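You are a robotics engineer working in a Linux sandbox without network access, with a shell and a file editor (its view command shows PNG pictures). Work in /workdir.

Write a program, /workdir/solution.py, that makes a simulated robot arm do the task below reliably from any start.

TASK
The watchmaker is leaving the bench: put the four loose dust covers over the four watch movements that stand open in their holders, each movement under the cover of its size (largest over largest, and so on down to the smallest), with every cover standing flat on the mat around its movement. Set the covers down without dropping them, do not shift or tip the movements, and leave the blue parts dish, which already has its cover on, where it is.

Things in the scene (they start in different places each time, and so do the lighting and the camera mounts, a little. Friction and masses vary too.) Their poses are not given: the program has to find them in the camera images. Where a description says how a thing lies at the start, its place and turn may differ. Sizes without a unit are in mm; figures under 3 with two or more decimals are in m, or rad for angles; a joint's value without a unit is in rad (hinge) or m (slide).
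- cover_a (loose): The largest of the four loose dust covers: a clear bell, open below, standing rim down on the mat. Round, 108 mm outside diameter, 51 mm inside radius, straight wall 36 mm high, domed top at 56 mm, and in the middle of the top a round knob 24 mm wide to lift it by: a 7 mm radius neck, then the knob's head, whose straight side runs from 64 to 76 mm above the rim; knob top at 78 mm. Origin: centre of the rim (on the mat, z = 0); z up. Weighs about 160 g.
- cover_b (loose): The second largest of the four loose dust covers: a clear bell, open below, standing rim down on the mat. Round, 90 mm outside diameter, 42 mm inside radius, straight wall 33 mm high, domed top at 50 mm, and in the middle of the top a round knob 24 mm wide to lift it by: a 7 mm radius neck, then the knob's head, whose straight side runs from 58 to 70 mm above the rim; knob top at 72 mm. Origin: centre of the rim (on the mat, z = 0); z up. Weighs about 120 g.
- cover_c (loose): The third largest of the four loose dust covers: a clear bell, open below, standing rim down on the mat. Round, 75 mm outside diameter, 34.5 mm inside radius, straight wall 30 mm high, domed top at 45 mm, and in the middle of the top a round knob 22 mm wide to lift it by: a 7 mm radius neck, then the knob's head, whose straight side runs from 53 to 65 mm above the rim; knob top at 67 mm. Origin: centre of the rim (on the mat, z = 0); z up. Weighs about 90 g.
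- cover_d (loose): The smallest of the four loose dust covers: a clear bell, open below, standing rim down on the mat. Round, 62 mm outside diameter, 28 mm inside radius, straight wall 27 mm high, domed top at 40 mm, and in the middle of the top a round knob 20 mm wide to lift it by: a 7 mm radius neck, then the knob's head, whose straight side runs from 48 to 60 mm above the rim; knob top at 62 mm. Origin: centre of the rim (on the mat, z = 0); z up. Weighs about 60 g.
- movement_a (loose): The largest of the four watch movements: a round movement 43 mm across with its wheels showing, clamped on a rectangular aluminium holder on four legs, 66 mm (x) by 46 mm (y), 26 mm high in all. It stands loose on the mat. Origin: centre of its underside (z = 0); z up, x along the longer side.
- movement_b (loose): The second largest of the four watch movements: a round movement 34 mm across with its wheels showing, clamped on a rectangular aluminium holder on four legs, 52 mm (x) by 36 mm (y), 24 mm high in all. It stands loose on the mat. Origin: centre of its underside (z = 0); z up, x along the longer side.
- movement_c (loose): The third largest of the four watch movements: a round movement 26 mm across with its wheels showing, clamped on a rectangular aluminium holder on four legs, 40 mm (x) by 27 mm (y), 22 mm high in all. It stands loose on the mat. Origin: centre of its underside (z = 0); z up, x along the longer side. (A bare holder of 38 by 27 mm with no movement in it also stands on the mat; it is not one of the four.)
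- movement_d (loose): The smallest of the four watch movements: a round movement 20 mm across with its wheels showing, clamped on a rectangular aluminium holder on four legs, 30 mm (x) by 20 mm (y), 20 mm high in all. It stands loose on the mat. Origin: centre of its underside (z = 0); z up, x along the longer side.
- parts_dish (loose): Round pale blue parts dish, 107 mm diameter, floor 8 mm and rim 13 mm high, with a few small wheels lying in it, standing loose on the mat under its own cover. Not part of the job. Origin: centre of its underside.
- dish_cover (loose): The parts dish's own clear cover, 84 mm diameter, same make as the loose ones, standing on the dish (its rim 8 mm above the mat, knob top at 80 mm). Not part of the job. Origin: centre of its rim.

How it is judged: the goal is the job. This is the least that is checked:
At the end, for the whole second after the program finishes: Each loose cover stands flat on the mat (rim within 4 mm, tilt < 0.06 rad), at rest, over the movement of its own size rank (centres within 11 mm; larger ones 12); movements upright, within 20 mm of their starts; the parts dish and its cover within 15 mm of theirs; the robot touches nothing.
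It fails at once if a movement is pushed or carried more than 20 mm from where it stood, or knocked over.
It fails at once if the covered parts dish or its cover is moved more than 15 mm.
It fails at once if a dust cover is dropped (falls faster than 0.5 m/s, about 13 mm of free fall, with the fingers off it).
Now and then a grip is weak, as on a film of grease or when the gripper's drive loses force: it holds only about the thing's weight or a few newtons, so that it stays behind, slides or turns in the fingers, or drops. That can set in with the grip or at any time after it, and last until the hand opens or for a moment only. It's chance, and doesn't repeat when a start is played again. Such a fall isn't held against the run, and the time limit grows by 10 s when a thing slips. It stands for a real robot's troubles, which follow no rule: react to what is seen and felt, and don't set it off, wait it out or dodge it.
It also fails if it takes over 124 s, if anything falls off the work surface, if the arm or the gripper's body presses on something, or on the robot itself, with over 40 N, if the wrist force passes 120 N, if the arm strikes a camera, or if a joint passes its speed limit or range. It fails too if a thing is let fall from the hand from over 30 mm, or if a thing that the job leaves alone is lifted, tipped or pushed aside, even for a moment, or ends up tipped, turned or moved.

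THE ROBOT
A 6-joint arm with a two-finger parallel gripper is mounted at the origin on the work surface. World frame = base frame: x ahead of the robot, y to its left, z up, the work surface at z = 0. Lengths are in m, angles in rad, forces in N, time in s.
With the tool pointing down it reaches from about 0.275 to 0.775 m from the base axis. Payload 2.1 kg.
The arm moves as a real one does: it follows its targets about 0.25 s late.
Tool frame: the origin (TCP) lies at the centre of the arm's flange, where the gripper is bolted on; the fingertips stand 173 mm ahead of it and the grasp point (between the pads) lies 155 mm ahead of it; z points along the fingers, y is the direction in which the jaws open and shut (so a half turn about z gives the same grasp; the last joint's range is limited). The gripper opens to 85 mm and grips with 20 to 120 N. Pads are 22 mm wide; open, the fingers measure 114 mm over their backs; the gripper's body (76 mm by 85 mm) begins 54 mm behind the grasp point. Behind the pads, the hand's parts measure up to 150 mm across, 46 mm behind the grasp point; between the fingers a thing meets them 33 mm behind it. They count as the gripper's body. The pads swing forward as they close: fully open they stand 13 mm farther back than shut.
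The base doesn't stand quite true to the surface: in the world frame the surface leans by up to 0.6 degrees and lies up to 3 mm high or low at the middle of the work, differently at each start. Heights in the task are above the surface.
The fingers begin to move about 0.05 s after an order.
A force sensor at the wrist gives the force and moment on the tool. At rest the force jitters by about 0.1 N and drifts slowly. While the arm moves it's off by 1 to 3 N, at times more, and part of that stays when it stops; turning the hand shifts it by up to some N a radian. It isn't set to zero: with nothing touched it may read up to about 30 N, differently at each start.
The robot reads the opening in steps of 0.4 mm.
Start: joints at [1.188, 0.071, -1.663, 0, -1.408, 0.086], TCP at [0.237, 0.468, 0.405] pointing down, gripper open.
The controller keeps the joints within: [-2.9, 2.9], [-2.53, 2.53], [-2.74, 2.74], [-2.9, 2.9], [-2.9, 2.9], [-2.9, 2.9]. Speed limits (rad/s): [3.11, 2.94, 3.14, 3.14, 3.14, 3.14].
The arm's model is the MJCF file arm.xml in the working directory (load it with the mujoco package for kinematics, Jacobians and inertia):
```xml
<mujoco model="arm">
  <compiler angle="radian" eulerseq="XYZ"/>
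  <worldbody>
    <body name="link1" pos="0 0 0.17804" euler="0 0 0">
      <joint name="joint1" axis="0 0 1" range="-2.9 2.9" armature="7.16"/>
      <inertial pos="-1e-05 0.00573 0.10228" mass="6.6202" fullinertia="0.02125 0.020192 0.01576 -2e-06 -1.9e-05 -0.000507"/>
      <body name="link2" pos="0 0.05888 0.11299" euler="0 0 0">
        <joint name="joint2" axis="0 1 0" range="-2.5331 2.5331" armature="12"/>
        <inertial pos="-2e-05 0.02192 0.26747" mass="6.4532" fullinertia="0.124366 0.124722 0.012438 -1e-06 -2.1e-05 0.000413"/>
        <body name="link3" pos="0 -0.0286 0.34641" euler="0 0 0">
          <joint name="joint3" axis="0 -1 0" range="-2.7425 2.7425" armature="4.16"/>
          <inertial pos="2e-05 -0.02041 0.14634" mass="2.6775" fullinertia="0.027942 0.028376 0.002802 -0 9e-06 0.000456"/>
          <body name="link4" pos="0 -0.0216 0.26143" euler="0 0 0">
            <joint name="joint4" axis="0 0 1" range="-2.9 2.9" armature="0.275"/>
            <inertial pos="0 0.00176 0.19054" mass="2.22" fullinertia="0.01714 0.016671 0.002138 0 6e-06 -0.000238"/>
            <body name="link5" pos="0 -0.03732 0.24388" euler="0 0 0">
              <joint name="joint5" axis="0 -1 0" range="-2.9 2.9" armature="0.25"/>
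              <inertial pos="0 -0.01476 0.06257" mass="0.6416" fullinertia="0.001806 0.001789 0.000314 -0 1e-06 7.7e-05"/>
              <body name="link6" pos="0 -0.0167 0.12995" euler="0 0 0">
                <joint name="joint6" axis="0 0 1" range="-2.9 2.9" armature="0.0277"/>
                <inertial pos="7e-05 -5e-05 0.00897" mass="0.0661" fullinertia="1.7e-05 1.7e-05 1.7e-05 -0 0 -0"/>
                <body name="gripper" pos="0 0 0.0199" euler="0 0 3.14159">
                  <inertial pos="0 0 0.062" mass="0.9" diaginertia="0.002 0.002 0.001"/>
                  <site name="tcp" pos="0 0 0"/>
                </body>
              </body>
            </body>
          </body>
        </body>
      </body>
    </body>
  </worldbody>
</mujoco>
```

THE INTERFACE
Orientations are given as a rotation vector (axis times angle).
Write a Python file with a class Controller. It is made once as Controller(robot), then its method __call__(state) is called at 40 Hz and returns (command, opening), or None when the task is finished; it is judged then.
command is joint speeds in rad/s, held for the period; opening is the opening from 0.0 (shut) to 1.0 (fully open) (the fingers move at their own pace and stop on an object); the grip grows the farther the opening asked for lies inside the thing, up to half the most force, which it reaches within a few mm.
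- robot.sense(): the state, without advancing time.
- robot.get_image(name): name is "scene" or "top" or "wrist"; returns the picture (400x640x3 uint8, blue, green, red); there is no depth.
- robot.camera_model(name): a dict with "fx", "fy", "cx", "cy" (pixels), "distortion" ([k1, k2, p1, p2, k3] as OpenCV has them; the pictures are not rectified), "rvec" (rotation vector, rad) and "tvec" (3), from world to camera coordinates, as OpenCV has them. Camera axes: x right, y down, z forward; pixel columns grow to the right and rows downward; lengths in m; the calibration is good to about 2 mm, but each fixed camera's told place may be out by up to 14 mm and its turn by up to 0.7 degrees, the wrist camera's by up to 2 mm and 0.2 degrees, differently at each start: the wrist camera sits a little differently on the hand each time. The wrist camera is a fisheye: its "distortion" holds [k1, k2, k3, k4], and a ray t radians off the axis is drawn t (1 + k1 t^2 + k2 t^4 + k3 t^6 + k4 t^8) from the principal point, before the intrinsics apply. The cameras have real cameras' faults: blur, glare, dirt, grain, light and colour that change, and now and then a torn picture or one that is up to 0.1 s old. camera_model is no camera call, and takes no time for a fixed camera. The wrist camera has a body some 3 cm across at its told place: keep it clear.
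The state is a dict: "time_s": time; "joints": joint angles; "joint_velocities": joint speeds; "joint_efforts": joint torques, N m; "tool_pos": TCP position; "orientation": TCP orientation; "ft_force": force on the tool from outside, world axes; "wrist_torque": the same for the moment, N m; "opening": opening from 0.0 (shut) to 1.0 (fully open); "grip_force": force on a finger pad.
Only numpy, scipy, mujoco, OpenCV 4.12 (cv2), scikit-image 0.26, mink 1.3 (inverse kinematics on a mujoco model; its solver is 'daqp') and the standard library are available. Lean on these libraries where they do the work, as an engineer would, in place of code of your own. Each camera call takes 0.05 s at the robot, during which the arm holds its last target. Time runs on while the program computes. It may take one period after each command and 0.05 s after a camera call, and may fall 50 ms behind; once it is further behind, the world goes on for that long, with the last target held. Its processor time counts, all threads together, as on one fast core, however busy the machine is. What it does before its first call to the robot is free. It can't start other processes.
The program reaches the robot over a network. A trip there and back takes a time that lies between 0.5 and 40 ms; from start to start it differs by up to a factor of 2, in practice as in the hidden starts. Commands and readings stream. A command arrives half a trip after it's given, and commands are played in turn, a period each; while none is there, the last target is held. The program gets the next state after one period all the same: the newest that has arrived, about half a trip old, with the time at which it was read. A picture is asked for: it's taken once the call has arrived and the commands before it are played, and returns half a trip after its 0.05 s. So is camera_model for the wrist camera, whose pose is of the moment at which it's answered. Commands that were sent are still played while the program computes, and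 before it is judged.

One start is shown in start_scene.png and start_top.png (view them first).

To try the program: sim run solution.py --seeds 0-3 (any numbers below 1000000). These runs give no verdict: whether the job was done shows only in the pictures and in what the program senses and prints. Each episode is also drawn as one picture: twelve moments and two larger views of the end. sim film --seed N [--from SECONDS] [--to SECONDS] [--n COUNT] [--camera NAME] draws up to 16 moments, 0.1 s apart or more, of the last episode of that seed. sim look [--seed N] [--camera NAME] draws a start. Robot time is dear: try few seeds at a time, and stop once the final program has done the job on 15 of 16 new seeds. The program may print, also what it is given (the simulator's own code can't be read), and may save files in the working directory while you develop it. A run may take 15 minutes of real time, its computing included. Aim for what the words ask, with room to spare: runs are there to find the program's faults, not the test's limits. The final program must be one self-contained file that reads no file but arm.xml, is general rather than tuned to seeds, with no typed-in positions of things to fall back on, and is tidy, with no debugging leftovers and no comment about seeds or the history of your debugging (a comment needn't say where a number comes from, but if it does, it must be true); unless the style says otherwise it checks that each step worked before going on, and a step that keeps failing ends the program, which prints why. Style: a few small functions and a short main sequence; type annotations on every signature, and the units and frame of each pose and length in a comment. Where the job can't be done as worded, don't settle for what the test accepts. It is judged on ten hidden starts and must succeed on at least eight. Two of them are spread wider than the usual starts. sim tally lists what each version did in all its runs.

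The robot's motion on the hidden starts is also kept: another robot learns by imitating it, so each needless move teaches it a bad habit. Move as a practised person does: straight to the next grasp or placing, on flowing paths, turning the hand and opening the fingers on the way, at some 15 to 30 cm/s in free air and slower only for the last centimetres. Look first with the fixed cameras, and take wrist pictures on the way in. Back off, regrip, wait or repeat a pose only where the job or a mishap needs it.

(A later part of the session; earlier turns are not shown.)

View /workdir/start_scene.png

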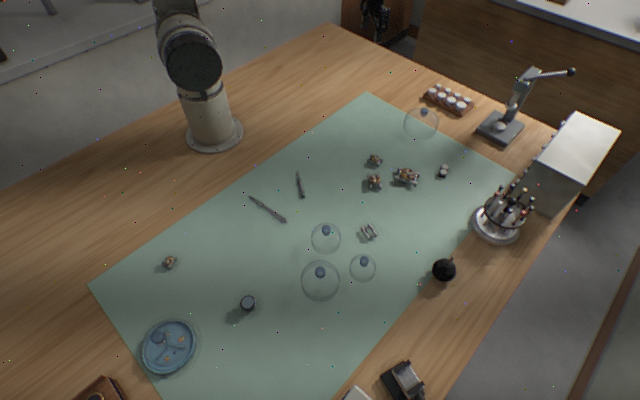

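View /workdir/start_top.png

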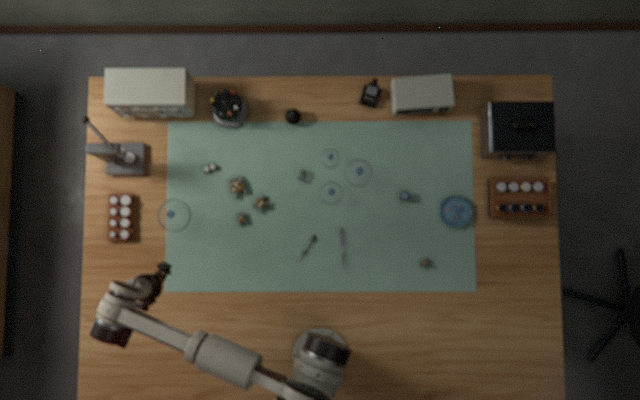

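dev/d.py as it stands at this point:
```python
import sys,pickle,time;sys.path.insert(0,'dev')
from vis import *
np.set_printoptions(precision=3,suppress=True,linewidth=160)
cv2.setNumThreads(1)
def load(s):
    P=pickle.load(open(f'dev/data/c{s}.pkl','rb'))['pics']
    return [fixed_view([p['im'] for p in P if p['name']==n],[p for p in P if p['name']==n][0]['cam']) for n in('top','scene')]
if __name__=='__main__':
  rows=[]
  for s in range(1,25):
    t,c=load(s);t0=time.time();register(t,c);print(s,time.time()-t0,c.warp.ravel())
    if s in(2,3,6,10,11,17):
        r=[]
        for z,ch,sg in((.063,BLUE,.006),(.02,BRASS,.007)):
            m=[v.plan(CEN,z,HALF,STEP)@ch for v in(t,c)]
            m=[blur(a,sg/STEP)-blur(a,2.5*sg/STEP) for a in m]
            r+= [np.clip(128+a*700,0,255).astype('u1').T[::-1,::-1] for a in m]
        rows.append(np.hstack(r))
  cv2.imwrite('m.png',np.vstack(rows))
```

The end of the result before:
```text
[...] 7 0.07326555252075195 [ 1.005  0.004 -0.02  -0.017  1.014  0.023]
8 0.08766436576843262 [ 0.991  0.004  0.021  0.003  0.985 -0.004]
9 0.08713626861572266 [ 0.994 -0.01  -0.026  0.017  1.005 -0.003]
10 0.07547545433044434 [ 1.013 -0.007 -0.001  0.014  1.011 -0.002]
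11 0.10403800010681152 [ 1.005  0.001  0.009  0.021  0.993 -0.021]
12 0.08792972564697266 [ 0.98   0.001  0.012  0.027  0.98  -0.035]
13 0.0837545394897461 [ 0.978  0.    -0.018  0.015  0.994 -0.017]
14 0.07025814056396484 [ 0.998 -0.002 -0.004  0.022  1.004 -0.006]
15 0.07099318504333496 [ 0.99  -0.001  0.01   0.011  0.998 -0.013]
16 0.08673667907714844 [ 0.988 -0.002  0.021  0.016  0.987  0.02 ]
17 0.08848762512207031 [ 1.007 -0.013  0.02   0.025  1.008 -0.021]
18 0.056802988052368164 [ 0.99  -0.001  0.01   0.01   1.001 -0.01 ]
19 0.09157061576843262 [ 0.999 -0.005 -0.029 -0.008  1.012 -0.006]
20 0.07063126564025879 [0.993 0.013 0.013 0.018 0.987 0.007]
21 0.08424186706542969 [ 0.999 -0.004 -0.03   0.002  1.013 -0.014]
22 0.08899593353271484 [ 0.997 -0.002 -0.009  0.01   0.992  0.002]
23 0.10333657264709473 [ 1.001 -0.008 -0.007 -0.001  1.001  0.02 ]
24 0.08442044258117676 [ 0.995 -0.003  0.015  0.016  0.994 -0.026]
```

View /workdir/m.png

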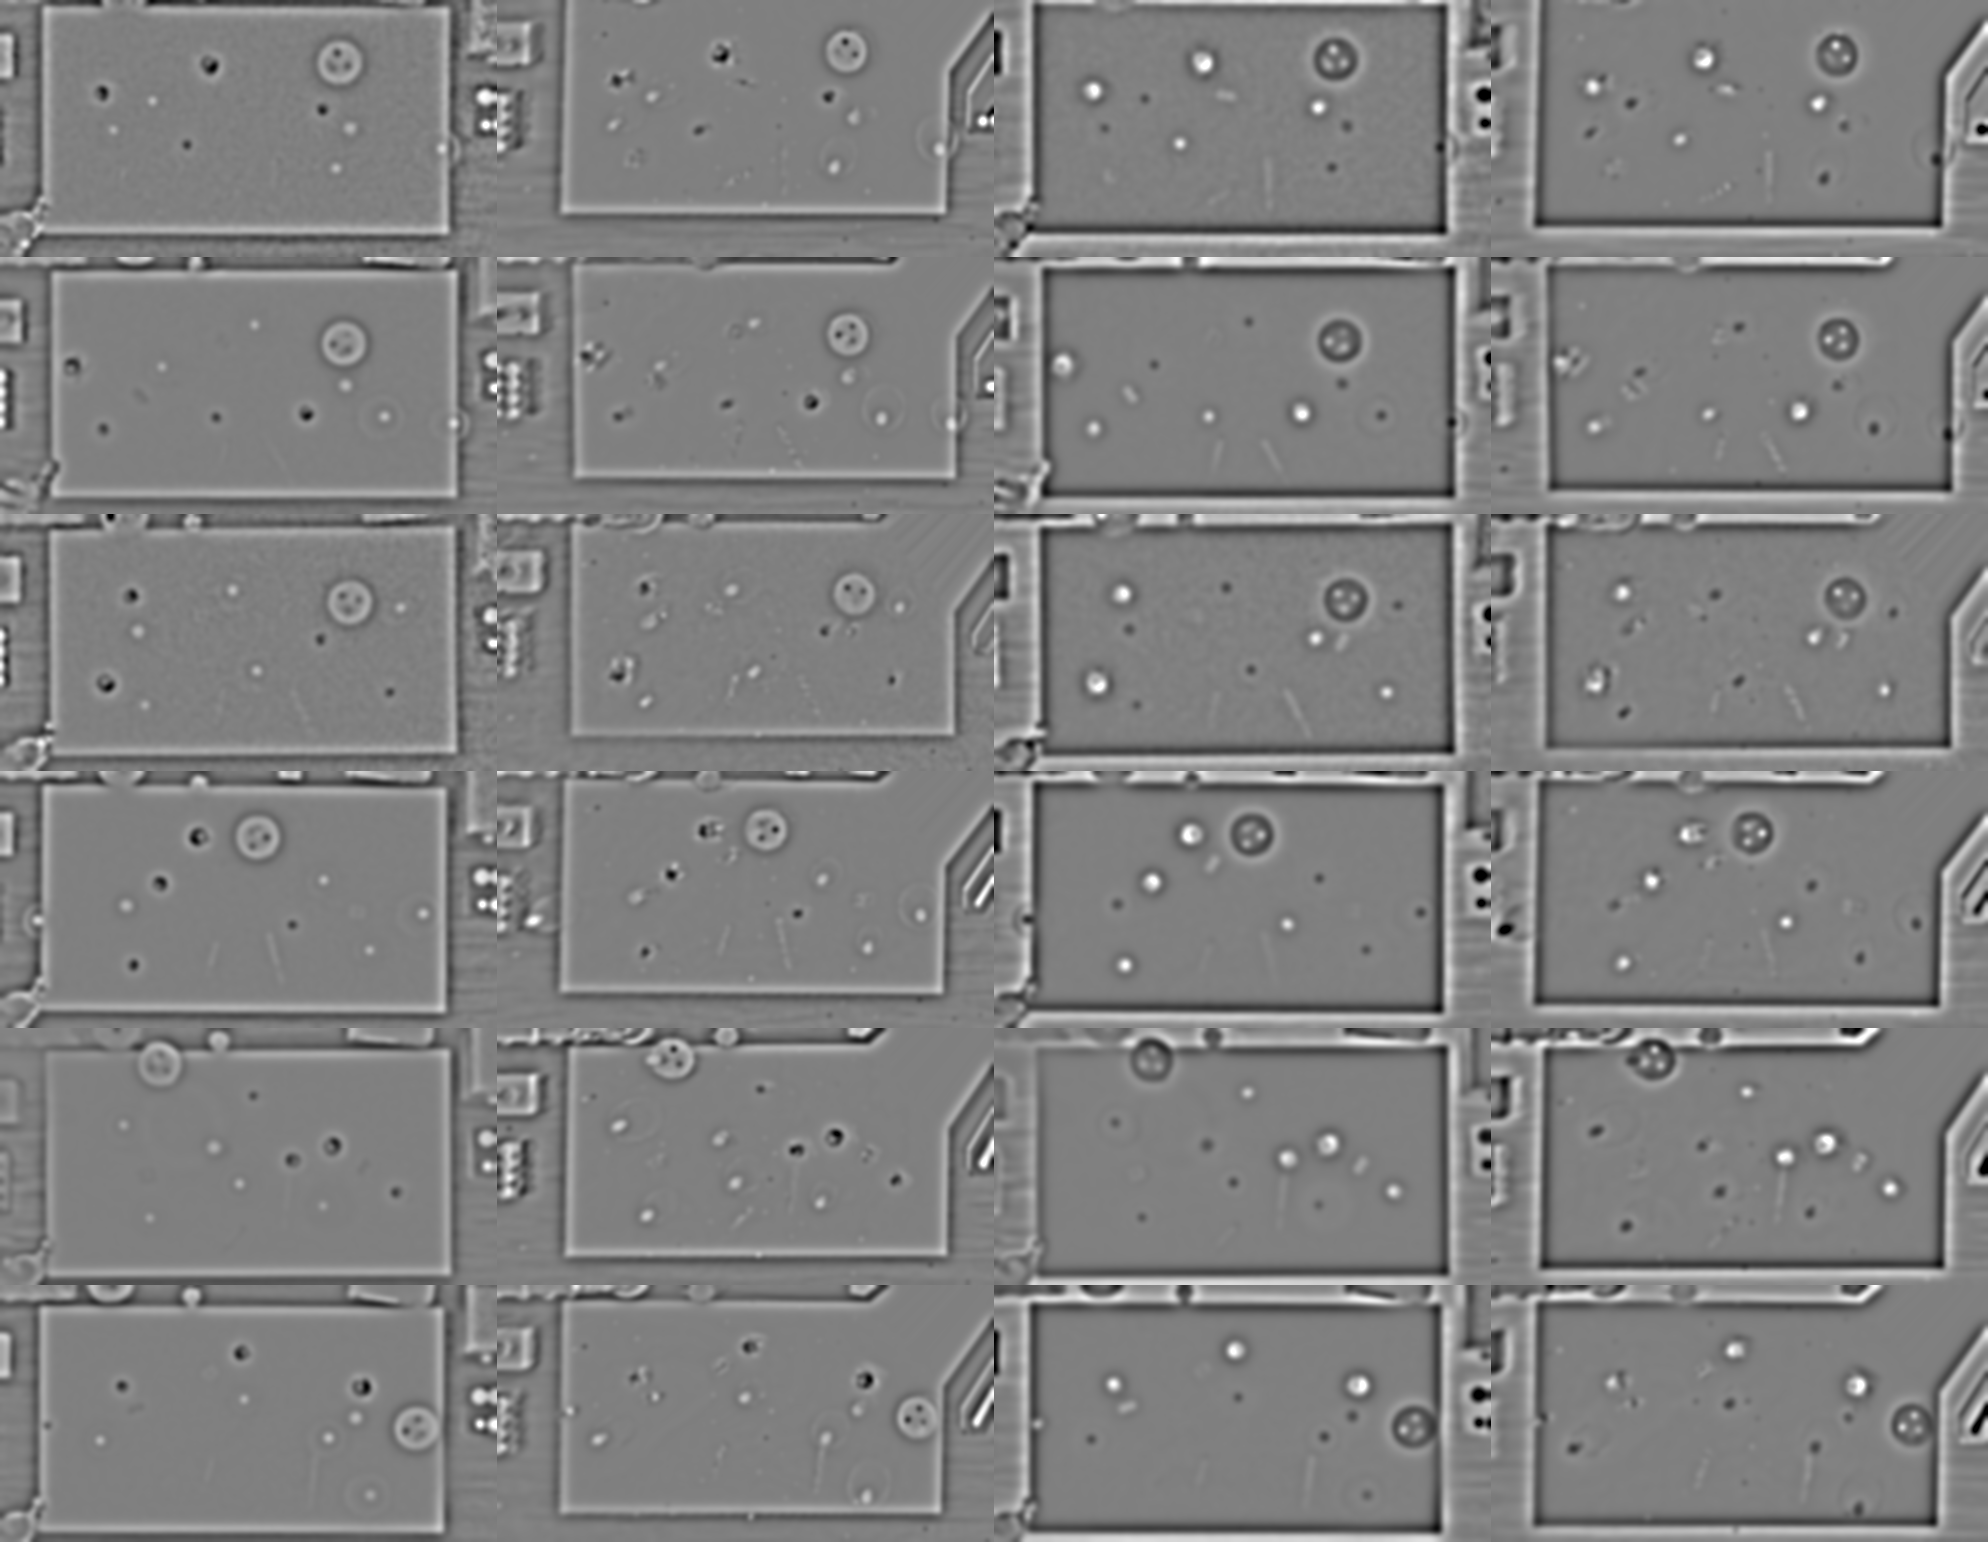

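```bash
cd /workdir; python -c "import scipy;print(scipy.__version__)"; cat >> dev/vis.py <<'E'
from scipy.ndimage import median_filter
YELLOW=-BLUE
RED=np.float32([0,-1,1])
def foreground(plan):
    along_x=plan-median_filter(plan.transpose(2,0,1).ravel(),71).reshape(3,*plan.shape[:2]).transpose(1,2,0)
    along_y=plan-median_filter(plan.T.ravel(),71).reshape(plan.T.shape).T
    ex,ey=[blur((a*a).sum(2),2) for a in (along_x,along_y)]
    return np.where((ex<ey)[...,None],along_x,along_y)
def glass(rank):
    r,w,d=COVER_RADIUS[rank],WALL_TOP[rank],DOME_TOP[rank]
    a=np.radians([0,20,40,60])
    return np.r_[[[r,0]],np.c_[r*np.cos(a),w+(d-w)*np.sin(a)]]
def knob(rank): return np.array([[KNOB_RADIUS[rank],KNOB_MIDDLE[rank]+dz] for dz in(-.006,.006)])
def disc(rank): return np.array([[DISC_RADIUS[rank],MOVEMENT_TOP[rank]-dz] for dz in(.003,.006)])
ANG=np.linspace(0,2*np.pi,48,endpoint=False);NORMALS=np.c_[np.cos(ANG),np.sin(ANG)]
def outline(circles,eye,z):
    # eye relative to the thing's base
    s=(eye[2]-z)/(eye[2]-circles[:,1])
    pts=(eye[:2]*(1-s[:,None]))[:,None]+(circles[:,0]*s)[:,None,None]*NORMALS
    return pts[(pts*NORMALS).sum(2).argmax(0),np.arange(len(ANG))]
def edges(a,sig,soft):
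    a=blur(a,sig);g=np.dstack([cv2.Sobel(a,-1,1,0),cv2.Sobel(a,-1,0,1)])/8*sig
    return g/np.sqrt((g*g).sum(2,keepdims=True)+soft**2)
def match(g,pts,n):
    w=sliding_window_view(g,(2*n+1,2*n+1),axis=(0,1))
    ij=np.rint(pts).astype(int)+np.array(g.shape[1::-1])//2-n
    ij=np.clip(ij,0,np.array(w.shape[1::-1])-1)
    return -np.einsum('kcij,kc->ij',w[ij[:,1],ij[:,0]],NORMALS.astype('f4'))/len(pts)
E
cat > dev/e.py <<'E'
from d import *
def peaks(m,n):
    ij=peak_local_max(m,min_distance=10,exclude_border=False)
    xy=CEN+STEP*(ij[:,::-1]-np.array(m.shape[::-1])//2)
    return ij,xy
rows=[]
for s in range(1,25):
    V=load(s);register(*V);t0=time.time()
    lo=[foreground(v.plan(CEN,.02,HALF,STEP)) for v in V]
    hi=[foreground(v.plan(CEN,.063,HALF,STEP)) for v in V]
    t1=time.time()
    b=[np.maximum(blur(a@BLUE,2.5),0) for a in hi]; km=np.sqrt(b[0]*b[1])
    y=[np.maximum(blur(a@YELLOW,3),0) for a in lo]; ym=np.sqrt(y[0]*y[1])
    dm=blur(sum(a@BLUE for a in lo),12);dish=CEN+STEP*(np.array(cv2.minMaxLoc(dm[:,:-8])[3])-np.array(dm.shape[::-1])//2)
    print('seed',s,'dish',dish,t1-t0)
    ok=lambda p:np.linalg.norm(p-dish)>.075 and np.linalg.norm(p)<.78 and abs(p[1])<.58 and p[0]<.76
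    ij,xy=peaks(km,0);L=[(i,p) for i,p in zip(ij,xy) if ok(p)][:7]
    for i,p in L:
        S=[]
        for v in V:
            g=edges(v.plan(p,.02,.1,.0015)@DARK,1.3,.004)
            S.append([match(g,outline(glass(r)+[.002,0],v.position-np.r_[p,0],.02)/.0015,4).max() for r in range(4)])
        print('  K',p,km[tuple(i)].round(3),*np.array(S).round(2))
    ij,xy=peaks(ym,0);L=[(i,p) for i,p in zip(ij,xy) if ok(p)][:6]
    for i,p in L:
        print('  M',p,ym[tuple(i)].round(3),*[np.array([blur(a@c,6)[tuple(i)] for c in(YELLOW,RED,DARK)]) for a in lo])
    rows.append(np.hstack([np.clip(a*1200,0,255).astype('u1').T[::-1,::-1] for a in(km,ym)]))
cv2.imwrite('m.png',np.vstack([np.hstack(rows[i:i+2]) for i in range(0,12,2)]))
E
cd dev; ln -sfn . dev; python e.py
```

```text
1.16.1
seed 1 dish [ 0.545 -0.62 ] 0.30005359649658203
  K [ 0.412 -0.458] 0.178 [0.36 0.85 0.16 0.12] [ 0.24  0.88  0.32 -0.06]
  K [0.385 0.4  ] 0.147 [ 0.9   0.03 -0.38 -0.03] [ 0.92  0.32 -0.12 -0.11]
  K [ 0.517 -0.025] 0.114 [0.24 0.7  0.9  0.27] [0.2  0.36 0.97 0.52]
  K [0.49  0.092] 0.1 [0.08 0.23 0.53 0.71] [0.09 0.15 0.46 0.96]
  K [0.515 0.465] 0.086 [0.5  0.3  0.35 0.31] [-0.02  0.21  0.59  0.5 ]
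  K [ 0.748 -0.163] 0.077 [-0.09  0.12  0.22  0.42] [0.02 0.05 0.3  0.48]
  K [0.198 0.562] 0.031 [0.28 0.29 0.4  0.45] [0.28 0.25 0.29 0.29]
  M [0.52  0.335] 0.303 [0.2   0.125 0.265] [0.183 0.174 0.167]
  M [ 0.68  -0.133] 0.171 [0.089 0.072 0.196] [0.072 0.103 0.216]
  M [0.625 0.05 ] 0.127 [0.067 0.066 0.214] [0.049 0.089 0.248]
  M [ 0.355 -0.265] 0.095 [0.028 0.049 0.158] [0.042 0.07  0.197]
  M [0.47  0.405] 0.086 [0.045 0.013 0.072] [0.034 0.021 0.074]
  M [ 0.465 -0.497] 0.03 [ 0.012  0.021 -0.002] [ 0.012  0.017 -0.002]
seed 2 dish [0.17 0.62] 0.31502866744995117
  K [ 0.438 -0.485] 0.174 [ 0.58 -0.23 -0.29 -0.12] [ 0.91  0.01 -0.24  0.16]
  K [ 0.39 -0.22] 0.148 [ 0.5   0.85  0.11 -0.32] [ 0.28  0.98  0.3  -0.27]
  K [0.565 0.238] 0.107 [0.33 0.74 0.93 0.41] [0.09 0.54 0.97 0.56]
  K [0.492 0.335] 0.08 [0.3  0.46 0.83 0.93] [0.08 0.24 0.6  0.92]
  K [ 0.672 -0.247] 0.06 [0.96 0.3  0.11 0.05] [0.99 0.78 0.09 0.44]
  K [ 0.505 -0.265] 0.045 [0.34 0.46 0.71 0.84] [-0.    0.12  0.51  0.84]
  K [0.255 0.542] 0.021 [0.23 0.22 0.35 0.46] [ 0.12  0.16 -0.02  0.26]
  M [0.652 0.088] 0.288 [0.164 0.164 0.379] [0.147 0.121 0.206]
  M [0.59  0.367] 0.194 [0.112 0.142 0.299] [0.075 0.093 0.124]
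  M [ 0.545 -0.193] 0.168 [0.089 0.108 0.261] [0.072 0.087 0.187]
  M [0.458 0.152] 0.101 [0.044 0.059 0.205] [0.046 0.027 0.149]
  M [ 0.63  -0.288] 0.08 [0.041 0.005 0.079] [0.027 0.013 0.061]
  M [ 0.713 -0.28 ] 0.046 [ 0.026 -0.     0.037] [0.024 0.003 0.135]
seed 3 dish [0.642 0.62 ] 0.29953527450561523
  K [ 0.395 -0.515] 0.183 [ 0.44  0.72 -0.01 -0.21] [0.33 0.92 0.34 0.01]
  K [ 0.41 -0.34] 0.138 [ 0.91  0.15 -0.31  0.16] [ 0.98  0.2  -0.29 -0.06]
  K [ 0.642 -0.018] 0.094 [0.2  0.3  0.68 0.83] [0.09 0.04 0.41 0.98]
  K [0.537 0.215] 0.09 [0.32 0.69 0.9  0.29] [0.28 0.35 0.84 0.44]
  K [ 0.603 -0.247] 0.068 [ 0.98  0.31 -0.43 -0.12] [0.99 0.86 0.29 0.6 ]
  K [ 0.495 -0.25 ] 0.047 [0.09 0.27 0.6  0.84] [0.11 0.07 0.48 0.81]
  K [0.427 0.575] 0.034 [0.33 0.35 0.31 0.1 ] [0.1  0.4  0.58 0.36]
  M [ 0.42  -0.152] 0.236 [0.118 0.127 0.372] [0.118 0.123 0.318]
  M [0.385 0.365] 0.12 [0.059 0.05  0.222] [0.056 0.059 0.171]
  M [ 0.61 -0.31] 0.113 [0.07  0.019 0.091] [0.054 0.019 0.134]
  M [0.415 0.08 ] 0.109 [0.049 0.017 0.225] [0.051 0.023 0.175]
  M [ 0.32  -0.545] 0.04 [0.025 0.007 0.01 ] [0.021 0.007 0.014]
  M [ 0.515 -0.247] 0.038 [0.006 0.    0.062] [0.012 0.017 0.151]
seed 4 dish [0.647 0.62 ] 0.2926344871520996
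  K [ 0.57  -0.055] 0.132 [ 0.39  0.84  0.12 -0.37] [0.25 0.97 0.41 0.21]
  K [ 0.565 -0.25 ] 0.129 [0.18 0.65 0.88 0.13] [-0.02  0.28  0.98  0.4 ]
  K [0.562 0.278] 0.109 [ 0.96 -0.06 -0.36 -0.09] [ 0.97  0.34 -0.2  -0.15]
  K [ 0.677 -0.115] 0.106 [0.06 0.28 0.78 0.9 ] [-0.04 -0.05  0.35  0.98]
  K [0.328 0.273] 0.062 [0.96 0.46 0.   0.14] [0.79 0.32 0.64 0.49]
  K [0.328 0.223] 0.041 [0.56 0.63 0.54 0.64] [0.38 0.58 0.57 0.58]
  K [0.585 0.048] 0.038 [0.33 0.57 0.71 0.85] [0.14 0.31 0.56 0.76]
  M [ 0.49  -0.367] 0.262 [0.14  0.133 0.234] [0.134 0.149 0.259]
  M [0.445 0.158] 0.235 [0.134 0.104 0.305] [0.103 0.128 0.305]
  M [ 0.362 -0.22 ] 0.146 [0.057 0.096 0.248] [0.062 0.107 0.223]
  M [0.33  0.198] 0.108 [ 0.058 -0.003  0.107] [0.066 0.018 0.194]
  M [0.55 0.42] 0.061 [0.051 0.045 0.148] [0.004 0.034 0.094]
  M [0.58  0.025] 0.053 [ 0.029 -0.021  0.203] [ 0.018 -0.     0.226]
seed 5 dish [ 0.482 -0.62 ] 0.2118070125579834
  K [0.482 0.173] 0.142 [0.41 0.8  0.12 0.06] [0.44 0.77 0.5  0.19]
  K [0.515 0.365] 0.123 [ 0.97 -0.04 -0.39 -0.05] [ 0.96  0.28 -0.12 -0.18]
  K [0.657 0.055] 0.123 [0.12 0.59 0.95 0.22] [0.07 0.32 0.98 0.5 ]
  K [ 0.443 -0.435] 0.12 [0.11 0.29 0.64 0.91] [0.16 0.11 0.49 0.97]
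  K [0.32  0.295] 0.056 [0.34 0.39 0.41 0.38] [-0.05  0.23  0.67  0.74]
  K [0.323 0.233] 0.054 [0.46 0.45 0.43 0.56] [0.27 0.39 0.56 0.62]
  K [0.26  0.525] 0.044 [0.24 0.19 0.32 0.37] [ 0.03 -0.17 -0.18 -0.02]
  M [ 0.51  -0.312] 0.266 [0.133 0.118 0.23 ] [0.136 0.139 0.241]
  M [0.608 0.268] 0.19 [0.092 0.104 0.229] [0.089 0.126 0.288]
  M [ 0.415 -0.21 ] 0.145 [0.056 0.078 0.179] [0.061 0.088 0.235]
  M [ 0.537 -0.015] 0.099 [0.038 0.045 0.2  ] [0.03  0.055 0.184]
  M [0.297 0.23 ] 0.084 [0.066 0.009 0.145] [0.022 0.001 0.066]
  M [0.335 0.21 ] 0.052 [ 0.014 -0.008  0.07 ] [0.03  0.027 0.163]
seed 6 dish [0.17 0.62] 0.21857690811157227
  K [0.62  0.037] 0.14 [0.59 0.59 0.16 0.03] [ 0.57  0.71  0.34 -0.25]
  K [ 0.417 -0.02 ] 0.132 [ 0.73 -0.2  -0.28  0.05] [ 0.89  0.09 -0.36 -0.06]
  K [ 0.578 -0.383] 0.122 [ 0.07  0.41  0.67 -0.01] [-0.09  0.36  0.98  0.38]
  K [0.338 0.255] 0.108 [0.31 0.42 0.78 0.88] [-0.31 -0.18  0.17  0.84]
  K [ 0.595 -0.255] 0.097 [ 0.98  0.24  0.12 -0.13] [0.85 0.8  0.37 0.14]
  K [ 0.585 -0.292] 0.074 [0.35 0.38 0.46 0.55] [0.25 0.49 0.44 0.38]
  K [0.242 0.517] 0.046 [0.38 0.47 0.59 0.64] [-0.    0.08  0.32  0.25]
  M [0.38 0.36] 0.211 [0.145 0.191 0.307] [0.07  0.098 0.103]
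  M [0.613 0.292] 0.192 [0.114 0.14  0.35 ] [0.074 0.128 0.258]
  M [ 0.5   -0.185] 0.126 [0.057 0.078 0.148] [0.045 0.077 0.166]
  M [ 0.367 -0.362] 0.102 [0.043 0.064 0.167] [0.029 0.058 0.171]
  M [ 0.633 -0.315] 0.088 [0.034 0.004 0.045] [0.042 0.009 0.101]
  M [ 0.502 -0.27 ] 0.082 [0.046 0.024 0.043] [0.042 0.044 0.105]
seed 7 dish [0.79  0.072] 0.22927427291870117
  K [ 0.455 -0.31 ] 0.13 [0.07 0.58 0.88 0.17] [-0.04  0.38  0.98  0.42]
  K [0.485 0.283] 0.129 [ 0.46  0.96  0.13 -0.2 ] [ 0.5   0.97  0.47 -0.08]
  K [0.65 0.09] 0.129 [ 0.94  0.03 -0.39  0.11] [ 0.98  0.18 -0.32 -0.16]
  K [ 0.637 -0.203] 0.115 [0.19 0.29 0.71 0.85] [0.21 0.1  0.45 0.99]
  K [ 0.455 -0.06 ] 0.078 [ 0.95  0.2  -0.3  -0.17] [0.8  0.67 0.68 0.54]
  K [ 0.45  -0.098] 0.074 [0.52 0.54 0.44 0.43] [0.44 0.47 0.35 0.47]
  K [0.475 0.482] 0.053 [0.16 0.35 0.52 0.64] [0.08 0.25 0.49 0.73]
  M [0.475 0.16 ] 0.24 [0.168 0.161 0.279] [0.092 0.122 0.115]
  M [ 0.425 -0.198] 0.145 [0.069 0.086 0.222] [0.062 0.088 0.197]
  M [ 0.49  -0.118] 0.088 [0.048 0.005 0.072] [0.057 0.021 0.165]
  M [0.58  0.333] 0.072 [0.039 0.047 0.185] [0.018 0.047 0.058]
  M [ 0.402 -0.095] 0.066 [0.043 0.029 0.028] [0.015 0.022 0.007]
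  M [ 0.318 -0.542] 0.03 [0.025 0.036 0.018] [0.02  0.026 0.014]
seed 8 dish [0.17 0.62] 0.3364717960357666
  K [ 0.485 -0.235] 0.137 [ 0.9  -0.02 -0.37 -0.07] [ 0.98  0.27 -0.08 -0.18]
  K [0.517 0.06 ] 0.137 [ 0.49  0.8   0.12 -0.08] [ 0.26  0.98  0.4  -0.01]
  K [ 0.695 -0.043] 0.136 [0.22 0.65 0.84 0.27] [0.08 0.42 0.98 0.49]
  K [0.655 0.26 ] 0.108 [0.26 0.37 0.74 0.93] [-0.1  -0.04  0.31  0.94]
  K [0.525 0.435] 0.103 [0.97 0.8  0.26 0.12] [0.54 0.32 0.19 0.19]
  K [0.505 0.38 ] 0.059 [0.35 0.33 0.37 0.41] [0.01 0.   0.16 0.29]
  K [0.247 0.568] 0.054 [0.38 0.36 0.37 0.38] [0.35 0.27 0.02 0.13]
  M [ 0.44  -0.405] 0.229 [0.111 0.124 0.127] [0.125 0.133 0.157]
  M [ 0.527 -0.068] 0.226 [0.097 0.126 0.279] [0.109 0.122 0.321]
  M [0.38  0.233] 0.116 [0.062 0.072 0.238] [0.037 0.074 0.184]
  M [ 0.613 -0.175] 0.098 [0.032 0.057 0.166] [0.038 0.066 0.196]
  M [0.52  0.352] 0.032 [ 0.032 -0.01   0.058] [-0.011 -0.009  0.231]
  M [0.26  0.515] 0.027 [-0.006  0.007  0.357] [0.013 0.013 0.017]
seed 9 dish [0.662 0.62 ] 0.27988314628601074
  K [ 0.53  -0.398] 0.142 [ 0.95  0.11 -0.38  0.09] [ 0.99 -0.01 -0.31  0.19]
  K [0.37  0.302] 0.142 [ 0.43  0.92 -0.05 -0.36] [ 0.41  0.95  0.51 -0.04]
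  K [0.47  0.118] 0.122 [0.32 0.64 0.88 0.2 ] [0.18 0.43 0.98 0.52]
  K [0.725 0.098] 0.082 [0.16 0.18 0.65 0.91] [0.04 0.12 0.37 0.98]
  K [ 0.515 -0.048] 0.07 [ 0.98  0.35 -0.18 -0.17] [0.87 0.67 0.56 0.55]
  K [ 0.31 -0.36] 0.044 [0.43 0.56 0.74 0.74] [0.16 0.4  0.56 0.73]
  K [0.2   0.555] 0.041 [0.43 0.28 0.36 0.46] [0.17 0.27 0.08 0.29]
  M [ 0.295 -0.328] 0.179 [0.105 0.08  0.231] [0.049 0.03  0.144]
  M [ 0.637 -0.173] 0.156 [0.076 0.094 0.266] [0.068 0.091 0.225]
  M [0.492 0.413] 0.152 [0.091 0.094 0.224] [0.058 0.123 0.316]
  M [ 0.487 -0.1  ] 0.087 [0.055 0.015 0.11 ] [0.034 0.032 0.082]
  M [0.605 0.278] 0.078 [0.039 0.035 0.174] [0.029 0.052 0.221]
  M [ 0.575 -0.08 ] 0.034 [ 0.015 -0.001  0.019] [0.024 0.007 0.063]
seed 10 dish [0.79  0.122] 0.32492780685424805
  K [ 0.453 -0.438] 0.156 [ 0.92 -0.02 -0.35  0.15] [ 0.98  0.18 -0.33  0.02]
  K [0.44  0.527] 0.14 [ 0.31  0.8   0.04 -0.25] [0.2  0.59 0.3  0.05]
  K [ 0.537 -0.19 ] 0.13 [0.31 0.58 0.88 0.24] [0.18 0.43 0.98 0.38]
  K [ 0.365 -0.305] 0.124 [0.11 0.4  0.74 0.87] [0.04 0.14 0.47 0.97]
  K [ 0.623 -0.043] 0.067 [0.3  0.44 0.45 0.36] [0.23 0.36 0.47 0.47]
  K [ 0.652 -0.025] 0.065 [ 0.98  0.35 -0.11 -0.09] [0.95 0.84 0.48 0.16]
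  K [0.21  0.542] 0.04 [0.12 0.29 0.28 0.35] [0.14 0.25 0.25 0.09]
  M [0.537 0.22 ] 0.214 [0.104 0.138 0.331] [0.077 0.112 0.19 ]
  M [0.65  0.135] 0.212 [0.149 0.145 0.227] [0.076 0.1   0.038]
  M [0.33 0.29] 0.138 [0.063 0.09  0.239] [0.043 0.089 0.237]
  M [ 0.43  -0.113] 0.121 [0.04  0.063 0.168] [0.052 0.067 0.183]
  M [ 0.688 -0.083] 0.08 [0.041 0.011 0.064] [0.042 0.015 0.161]
  M [ 0.645 -0.092] 0.075 [0.044 0.007 0.093] [0.031 0.008 0.157]
seed 11 dish [0.79 0.07] 0.3399477005004883
  K [0.422 0.022] 0.129 [ 0.46  0.79  0.17 -0.13] [0.25 0.98 0.48 0.18]
  K [0.568 0.312] 0.107 [ 0.93 -0.03 -0.27  0.05] [ 0.97  0.3  -0.29 -0.14]
  K [0.338 0.247] 0.105 [0.17 0.56 0.84 0.17] [0.15 0.49 0.95 0.58]
  K [ 0.37  -0.188] 0.095 [-0.08  0.1   0.45  0.66] [0.15 0.16 0.54 0.98]
  K [0.73  0.228] 0.09 [ 0.61  0.07 -0.23  0.24] [0.5  0.42 0.45 0.4 ]
  K [0.708 0.175] 0.087 [0.11 0.24 0.34 0.53] [0.21 0.34 0.54 0.38]
  K [0.742 0.17 ] 0.082 [0.23 0.08 0.22 0.13] [0.01 0.36 0.24 0.34]
  M [ 0.53  -0.223] 0.251 [0.109 0.117 0.236] [0.146 0.142 0.3  ]
  M [ 0.487 -0.107] 0.186 [0.079 0.09  0.189] [0.099 0.084 0.183]
  M [ 0.405 -0.375] 0.133 [0.05  0.079 0.182] [0.066 0.105 0.215]
  M [ 0.65  -0.015] 0.087 [0.033 0.04  0.143] [0.029 0.057 0.152]
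  M [0.685 0.177] 0.042 [-0.002 -0.015  0.072] [ 0.001 -0.005  0.11 ]
  M [ 0.462 -0.295] 0.021 [0.01  0.046 0.101] [0.005 0.041 0.098]
seed 12 dish [0.17 0.62] 0.28757548332214355
  K [ 0.378 -0.228] 0.139 [0.42 0.86 0.02 0.04] [0.41 0.97 0.41 0.1 ]
  K [ 0.497 -0.1  ] 0.128 [ 0.91  0.14 -0.24  0.17] [ 0.99  0.12 -0.18 -0.04]
  K [0.69  0.013] 0.111 [0.12 0.64 0.94 0.29] [0.14 0.28 0.98 0.52]
  K [0.6   0.168] 0.094 [0.   0.22 0.74 0.93] [0.07 0.1  0.48 0.96]
  K [ 0.532 -0.238] 0.051 [0.23 0.54 0.46 0.54] [0.18 0.33 0.5  0.82]
  K [0.335 0.268] 0.049 [ 0.68  0.46  0.1  -0.14] [0.89 0.63 0.31 0.21]
  K [0.33  0.217] 0.047 [0.23 0.31 0.45 0.34] [0.29 0.35 0.44 0.56]
  M [ 0.552 -0.31 ] 0.265 [0.15  0.125 0.232] [0.134 0.14  0.216]
  M [ 0.57  -0.398] 0.196 [0.093 0.099 0.24 ] [0.087 0.087 0.19 ]
  M [0.552 0.065] 0.125 [0.077 0.086 0.242] [0.039 0.052 0.198]
  M [0.282 0.225] 0.093 [0.06  0.003 0.138] [ 0.034 -0.004  0.052]
  M [0.527 0.323] 0.089 [0.043 0.037 0.172] [0.026 0.041 0.099]
  M [0.325 0.198] 0.065 [ 0.025 -0.014  0.073] [0.024 0.01  0.134]
seed 13 dish [0.17 0.62] 0.1934678554534912
  K [0.49  0.343] 0.134 [ 0.56  0.96  0.13 -0.12] [0.38 0.93 0.37 0.1 ]
  K [ 0.432 -0.138] 0.134 [ 0.88 -0.03 -0.35  0.05] [ 0.98  0.1  -0.34 -0.21]
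  K [0.625 0.173] 0.113 [0.4  0.67 0.92 0.13] [0.31 0.48 0.98 0.53]
  K [0.492 0.025] 0.101 [0.02 0.3  0.54 0.63] [0.13 0.23 0.58 0.88]
  K [ 0.642 -0.22 ] 0.059 [0.44 0.53 0.57 0.47] [0.51 0.61 0.56 0.52]
  K [0.547 0.427] 0.045 [0.41 0.31 0.14 0.19] [0.25 0.62 0.61 0.42]
  K [0.588 0.058] 0.039 [0.37 0.46 0.62 0.76] [0.04 0.13 0.4  0.63]
  M [0.43  0.155] 0.217 [0.105 0.127 0.267] [0.111 0.118 0.344]
  M [0.525 0.448] 0.163 [0.115 0.108 0.178] [0.021 0.059 0.26 ]
  M [ 0.705 -0.022] 0.137 [0.05  0.072 0.237] [0.073 0.078 0.234]
  M [ 0.497 -0.408] 0.088 [0.034 0.057 0.157] [0.034 0.06  0.154]
  M [ 0.617 -0.235] 0.076 [0.047 0.007 0.089] [0.026 0.016 0.065]
  M [ 0.59  -0.185] 0.035 [ 0.021 -0.016  0.06 ] [0.009 0.    0.023]
seed 14 dish [ 0.482 -0.62 ] 0.2656693458557129
  K [0.275 0.352] 0.194 [ 0.94 -0.08 -0.5  -0.05] [ 0.89  0.18 -0.28 -0.22]
  K [0.54  0.438] 0.135 [ 0.97  0.63  0.06 -0.14] [0.56 0.31 0.07 0.25]
  K [ 0.432 -0.14 ] 0.133 [0.36 0.67 0.82 0.3 ] [-0.02  0.38  0.98  0.41]
  K [ 0.652 -0.118] 0.126 [0.44 0.92 0.3  0.21] [ 0.26  0.98  0.09 -0.33]
  K [ 0.578 -0.245] 0.1 [0.09 0.29 0.77 0.88] [ 0.03 -0.    0.47  0.98]
  K [0.515 0.393] 0.075 [0.46 0.61 0.61 0.58] [0.15 0.46 0.56 0.62]
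  K [0.222 0.535] 0.055 [0.25 0.32 0.44 0.29] [0.27 0.26 0.13 0.2 ]
  M [0.545 0.045] 0.26 [0.138 0.123 0.316] [0.125 0.114 0.26 ]
  M [ 0.417 -0.247] 0.216 [0.097 0.116 0.23 ] [0.108 0.128 0.205]
  M [ 0.378 -0.36 ] 0.164 [0.066 0.096 0.238] [0.067 0.102 0.206]
  M [0.482 0.15 ] 0.095 [0.033 0.051 0.186] [0.038 0.045 0.17 ]
  M [0.495 0.38 ] 0.094 [0.034 0.008 0.118] [0.04  0.008 0.097]
  M [ 0.17  -0.365] 0.022 [0.013 0.01  0.027] [0.014 0.009 0.016]
seed 15 dish [ 0.552 -0.62 ] 0.24874114990234375
  K [0.5   0.415] 0.151 [ 0.97 -0.09 -0.33  0.04] [ 0.97  0.22 -0.29 -0.29]
  K [ 0.59 -0.05] 0.122 [0.61 0.91 0.21 0.03] [ 0.47  0.98  0.25 -0.24]
  K [0.603 0.263] 0.11 [0.42 0.7  0.96 0.49] [0.21 0.49 0.96 0.49]
  K [ 0.407 -0.085] 0.105 [0.34 0.47 0.71 0.85] [0.17 0.25 0.52 0.98]
  K [0.43  0.133] 0.054 [ 0.98  0.27 -0.25 -0.25] [0.86 0.67 0.35 0.36]
  K [0.427 0.09 ] 0.05 [0.2  0.35 0.32 0.32] [0.25 0.42 0.53 0.55]
  K [0.568 0.088] 0.033 [0.24 0.32 0.5  0.82] [-0.05  0.1   0.28  0.61]
  M [ 0.448 -0.242] 0.255 [0.13  0.135 0.256] [0.133 0.154 0.253]
  M [0.415 0.315] 0.174 [0.095 0.116 0.184] [0.08  0.136 0.248]
  M [ 0.698 -0.16 ] 0.134 [0.063 0.087 0.246] [0.053 0.083 0.198]
  M [ 0.608 -0.333] 0.103 [0.043 0.061 0.188] [0.035 0.064 0.159]
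  M [0.39  0.088] 0.049 [ 0.021 -0.02   0.092] [0.016 0.006 0.049]
  M [0.425 0.068] 0.037 [ 0.009 -0.008  0.042] [0.014 0.011 0.106]
seed 16 dish [0.21 0.62] 0.20679950714111328
  K [ 0.495 -0.15 ] 0.127 [ 0.91  0.15 -0.32  0.06] [ 0.98 -0.01 -0.43 -0.02]
  K [0.58  0.177] 0.123 [0.43 0.95 0.05 0.05] [ 0.29  0.91  0.24 -0.24]
  K [0.682 0.005] 0.104 [0.31 0.73 0.94 0.39] [0.3  0.48 0.99 0.3 ]
  K [ 0.595 -0.233] 0.094 [0.15 0.35 0.75 0.89] [0.04 0.12 0.44 0.98]
  K [0.475 0.403] 0.091 [0.6  0.73 0.21 0.24] [0.5  0.4  0.26 0.19]
  K [0.472 0.348] 0.052 [0.31 0.28 0.29 0.35] [0.29 0.52 0.6  0.76]
  K [ 0.48  -0.273] 0.047 [0.13 0.35 0.62 0.83] [0.12 0.36 0.44 0.76]
  M [ 0.397 -0.385] 0.232 [0.149 0.13  0.226] [0.107 0.132 0.212]
  M [ 0.47  -0.417] 0.18 [0.109 0.109 0.252] [0.069 0.075 0.139]
  M [0.38 0.25] 0.149 [0.084 0.103 0.263] [0.06  0.078 0.21 ]
  M [0.432 0.34 ] 0.107 [0.05  0.001 0.098] [0.052 0.022 0.106]
  M [0.395 0.152] 0.069 [0.035 0.058 0.183] [0.023 0.052 0.116]
  M [0.443 0.522] 0.025 [ 0.013  0.014 -0.007] [ 0.019  0.026 -0.021]
seed 17 dish [0.17 0.62] 0.1957111358642578
  K [0.422 0.37 ] 0.133 [0.4  0.66 0.94 0.37] [0.   0.42 0.92 0.37]
  K [ 0.427 -0.203] 0.127 [ 0.32  0.55  0.13 -0.06] [ 0.1   0.79  0.32 -0.04]
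  K [ 0.285 -0.305] 0.111 [ 0.73 -0.05 -0.28  0.13] [ 0.94  0.4  -0.03 -0.09]
  K [0.527 0.007] 0.108 [0.12 0.38 0.74 0.83] [0.09 0.07 0.41 0.97]
  K [ 0.453 -0.44 ] 0.074 [ 0.96  0.17  0.01 -0.25] [0.93 0.4  0.48 0.43]
  K [ 0.49  -0.278] 0.072 [0.31 0.32 0.58 0.76] [0.18 0.19 0.48 0.72]
  K [ 0.56 -0.33] 0.019 [0.23 0.19 0.41 0.59] [0.15 0.14 0.21 0.55]
  M [ 0.56  -0.302] 0.258 [0.134 0.113 0.236] [0.121 0.094 0.184]
  M [0.645 0.02 ] 0.19 [0.11  0.144 0.298] [0.077 0.11  0.114]
  M [0.565 0.32 ] 0.111 [0.066 0.093 0.263] [0.022 0.059 0.103]
  M [ 0.52  -0.422] 0.038 [ 0.008 -0.009  0.027] [ 0.003 -0.015  0.07 ]
  M [ 0.52 -0.55] 0.025 [0.008 0.006 0.015] [0.01  0.019 0.076]
  M [ 0.407 -0.468] 0.024 [ 0.004 -0.011  0.014] [-0.006 -0.006  0.012]
seed 18 dish [ 0.492 -0.62 ] 0.19702816009521484
  K [ 0.495 -0.185] 0.138 [ 0.47  0.83  0.16 -0.13] [ 0.36  0.98  0.26 -0.08]
  K [ 0.595 -0.103] 0.13 [ 0.92  0.19 -0.31 -0.01] [ 0.98  0.02 -0.32  0.08]
  K [ 0.455 -0.395] 0.128 [0.18 0.54 0.91 0.2 ] [0.09 0.45 0.97 0.41]
  K [ 0.58 -0.28] 0.104 [-0.05  0.2   0.63  0.87] [-0.03 -0.14  0.37  0.98]
  K [0.633 0.242] 0.049 [0.96 0.52 0.14 0.07] [0.78 0.51 0.27 0.24]
  K [0.605 0.198] 0.048 [0.44 0.35 0.44 0.48] [0.24 0.41 0.51 0.51]
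  K [0.195 0.557] 0.029 [0.45 0.37 0.48 0.56] [0.1  0.29 0.36 0.19]
  M [0.39  0.422] 0.206 [0.127 0.121 0.276] [0.081 0.057 0.287]
  M [0.472 0.182] 0.193 [0.099 0.112 0.296] [0.092 0.116 0.276]
  M [ 0.407 -0.288] 0.158 [0.063 0.089 0.198] [0.063 0.093 0.169]
  M [0.588 0.188] 0.113 [0.061 0.014 0.109] [0.055 0.03  0.128]
  M [0.575 0.393] 0.074 [0.029 0.028 0.211] [0.025 0.051 0.183]
  M [0.537 0.26 ] 0.047 [0.018 0.011 0.127] [0.012 0.014 0.356]
seed 19 dish [ 0.52 -0.62] 0.24404692649841309
  K [0.402 0.46 ] 0.196 [ 0.97 -0.04 -0.43  0.11] [ 0.82  0.34 -0.12 -0.05]
  K [0.497 0.3  ] 0.135 [ 0.53  0.95  0.2  -0.01] [0.31 0.94 0.49 0.11]
  K [0.58  0.083] 0.124 [0.16 0.5  0.88 0.1 ] [0.14 0.32 0.97 0.48]
  K [ 0.598 -0.312] 0.111 [0.22 0.4  0.75 0.92] [0.15 0.22 0.53 0.98]
  K [ 0.487 -0.427] 0.07 [ 0.98  0.28 -0.2  -0.27] [0.96 0.38 0.35 0.34]
  K [ 0.507 -0.38 ] 0.048 [0.16 0.12 0.25 0.45] [0.1  0.23 0.17 0.37]
  K [0.633 0.14 ] 0.03 [0.25 0.43 0.53 0.86] [-0.02  0.19  0.43  0.68]
  M [ 0.378 -0.333] 0.274 [0.139 0.162 0.225] [0.15  0.156 0.243]
  M [0.542 0.212] 0.191 [0.093 0.126 0.223] [0.087 0.107 0.135]
  M [0.487 0.028] 0.143 [0.056 0.088 0.22 ] [0.066 0.084 0.209]
  M [ 0.637 -0.055] 0.098 [0.034 0.05  0.159] [0.034 0.056 0.15 ]
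  M [ 0.532 -0.463] 0.032 [ 0.01  -0.02   0.023] [-0.003 -0.046  0.092]
  M [ 0.552 -0.413] 0.032 [ 0.015 -0.006  0.018] [ 0.004 -0.022  0.071]
seed 20 dish [0.635 0.62 ] 0.20162701606750488
  K [ 0.315 -0.302] 0.142 [ 0.89  0.04 -0.34  0.15] [ 0.98  0.34 -0.23 -0.11]
  K [ 0.472 -0.095] 0.127 [0.17 0.65 0.83 0.21] [0.02 0.4  0.97 0.45]
  K [0.392 0.133] 0.126 [ 0.47  0.88  0.01 -0.12] [ 0.41  0.97  0.41 -0.05]
  K [ 0.68  -0.033] 0.096 [0.11 0.29 0.75 0.87] [0.16 0.2  0.54 0.99]
  K [0.613 0.152] 0.072 [0.35 0.27 0.28 0.32] [0.26 0.29 0.37 0.38]
  K [0.633 0.2  ] 0.059 [ 0.97  0.51 -0.13  0.02] [0.78 0.38 0.49 0.3 ]
  K [ 0.49  -0.527] 0.051 [0.13 0.08 0.42 0.75] [-0.17  0.01  0.26  0.56]
  M [ 0.492 -0.217] 0.254 [0.131 0.131 0.192] [0.128 0.141 0.175]
  M [0.42 0.33] 0.183 [0.103 0.14  0.281] [0.077 0.09  0.224]
  M [0.438 0.013] 0.093 [0.032 0.052 0.151] [0.042 0.044 0.186]
  M [0.675 0.15 ] 0.047 [0.031 0.005 0.052] [ 0.009 -0.009  0.147]
  M [0.595 0.143] 0.043 [ 0.024 -0.003  0.089] [-0.004 -0.008  0.097]
  M [ 0.495 -0.56 ] 0.036 [0.011 0.013 0.023] [ 0.007 -0.008  0.087]
seed 21 dish [ 0.57 -0.62] 0.20287823677062988
  K [0.505 0.505] 0.163 [ 0.39  0.82  0.11 -0.31] [0.3  0.87 0.51 0.18]
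  K [0.547 0.295] 0.091 [ 0.96  0.12 -0.11  0.18] [ 0.95  0.34 -0.17 -0.08]
  K [ 0.44  -0.015] 0.09 [0.3  0.56 0.82 0.26] [-0.02  0.29  0.96  0.56]
  K [0.497 0.173] 0.073 [0.14 0.35 0.77 0.89] [0.05 0.1  0.47 0.92]
  K [ 0.49  -0.367] 0.073 [0.37 0.46 0.43 0.33] [0.37 0.46 0.66 0.34]
  K [ 0.547 -0.253] 0.051 [0.24 0.48 0.76 0.9 ] [0.13 0.32 0.6  0.82]
  K [0.252 0.552] 0.019 [0.17 0.29 0.37 0.61] [-0.01  0.21  0.15 -0.02]
  M [ 0.532 -0.13 ] 0.165 [0.112 0.137 0.242] [0.055 0.09  0.126]
  M [0.542 0.037] 0.147 [0.18  0.188 0.338] [0.027 0.073 0.079]
  M [0.387 0.352] 0.095 [0.083 0.099 0.274] [0.016 0.062 0.115]
  M [ 0.432 -0.29 ] 0.091 [0.046 0.065 0.183] [0.027 0.053 0.133]
  M [ 0.505 -0.455] 0.048 [ 0.029 -0.028  0.061] [ 0.013 -0.028  0.082]
  M [ 0.472 -0.45 ] 0.047 [ 0.038 -0.023  0.083] [ 0.011 -0.026  0.043]
seed 22 dish [0.17 0.62] 0.201798677444458
  K [0.527 0.425] 0.191 [ 0.95  0.13 -0.14  0.13] [ 0.89  0.25 -0.08 -0.02]
  K [0.608 0.242] 0.116 [0.22 0.62 0.83 0.31] [0.02 0.38 0.94 0.42]
  K [0.515 0.06 ] 0.11 [ 0.35  0.73 -0.   -0.3 ] [ 0.3   0.97  0.38 -0.19]
  K [ 0.575 -0.143] 0.099 [0.3  0.4  0.69 0.75] [0.18 0.08 0.48 0.98]
  K [ 0.48 -0.43] 0.065 [0.01 0.05 0.23 0.27] [-0.01  0.08  0.08  0.41]
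  K [ 0.467 -0.487] 0.064 [ 0.94  0.32  0.27 -0.3 ] [0.86 0.42 0.41 0.42]
  K [ 0.505 -0.487] 0.061 [0.05 0.28 0.37 0.36] [0.29 0.45 0.41 0.54]
  M [ 0.497 -0.318] 0.261 [0.126 0.138 0.153] [0.12  0.109 0.191]
  M [ 0.583 -0.022] 0.223 [0.1   0.12  0.203] [0.1   0.109 0.183]
  M [0.448 0.328] 0.108 [0.052 0.06  0.175] [0.035 0.028 0.12 ]
  M [ 0.417 -0.338] 0.095 [0.033 0.041 0.087] [0.033 0.046 0.11 ]
  M [ 0.42  -0.535] 0.054 [ 0.03   0.026 -0.023] [ 0.023  0.019 -0.04 ]
  M [ 0.515 -0.432] 0.036 [ 0.008 -0.028 -0.011] [ 0.005 -0.012  0.012]
seed 23 dish [0.657 0.62 ] 0.3105809688568115
  K [ 0.5   -0.413] 0.136 [ 0.54  0.93  0.05 -0.32] [0.4  0.99 0.27 0.03]
  K [ 0.485 -0.015] 0.13 [ 0.89  0.06 -0.26  0.18] [ 0.98  0.2  -0.24 -0.14]
  K [ 0.448 -0.21 ] 0.112 [0.13 0.28 0.71 0.88] [0.1  0.1  0.48 0.98]
  K [0.542 0.318] 0.11 [0.39 0.68 0.94 0.31] [-0.04  0.41  0.95  0.41]
  K [0.335 0.193] 0.106 [0.39 0.39 0.41 0.53] [0.33 0.42 0.52 0.57]
  K [ 0.512 -0.275] 0.073 [0.08 0.44 0.75 0.92] [0.41 0.31 0.62 0.84]
  K [0.33  0.255] 0.068 [0.56 0.2  0.13 0.19] [-0.02  0.27  0.54  0.37]
  M [0.547 0.115] 0.217 [0.146 0.122 0.214] [0.08  0.104 0.031]
  M [0.62 0.  ] 0.199 [0.099 0.121 0.272] [0.072 0.116 0.176]
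  M [ 0.583 -0.35 ] 0.154 [0.061 0.095 0.3  ] [0.06  0.107 0.266]
  M [0.227 0.522] 0.041 [0.084 0.04  0.342] [0.007 0.003 0.009]
  M [0.262 0.512] 0.04 [ 0.062 -0.003  0.328] [0.008 0.004 0.017]
  M [0.343 0.3  ] 0.021 [ 0.012 -0.007  0.037] [ 0.003 -0.001  0.034]
seed 24 dish [0.17 0.62] 0.3163278102874756
  K [ 0.475 -0.575] 0.335 [0.69 0.53 0.43 0.76] [0.56 0.63 0.34 0.29]
  K [ 0.415 -0.175] 0.147 [ 0.46  0.9   0.09 -0.23] [0.24 0.98 0.42 0.06]
  K [ 0.448 -0.473] 0.143 [-0.06  0.12  0.32  0.51] [0.01 0.11 0.48 0.9 ]
  K [0.65 0.27] 0.139 [ 0.97  0.03 -0.35  0.05] [ 0.96  0.17 -0.39 -0.32]
  K [ 0.598 -0.005] 0.127 [0.39 0.62 0.93 0.3 ] [0.15 0.44 0.98 0.48]
  K [ 0.455 -0.05 ] 0.064 [ 0.98  0.37 -0.01  0.13] [0.91 0.61 0.69 0.64]
  K [ 0.455 -0.088] 0.059 [0.5  0.54 0.68 0.54] [0.41 0.61 0.53 0.63]
  M [0.39  0.175] 0.224 [0.133 0.171 0.225] [0.097 0.122 0.124]
  M [ 0.62 -0.12] 0.161 [0.069 0.104 0.265] [0.063 0.089 0.188]
  M [0.458 0.458] 0.111 [0.077 0.125 0.212] [0.022 0.084 0.073]
  M [ 0.477 -0.115] 0.095 [0.055 0.015 0.089] [0.042 0.012 0.144]
  M [0.443 0.098] 0.073 [0.034 0.058 0.19 ] [0.021 0.055 0.158]
  M [ 0.445 -0.562] 0.031 [0.041 0.017 0.114] [-0.031  0.007  0.251]
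```

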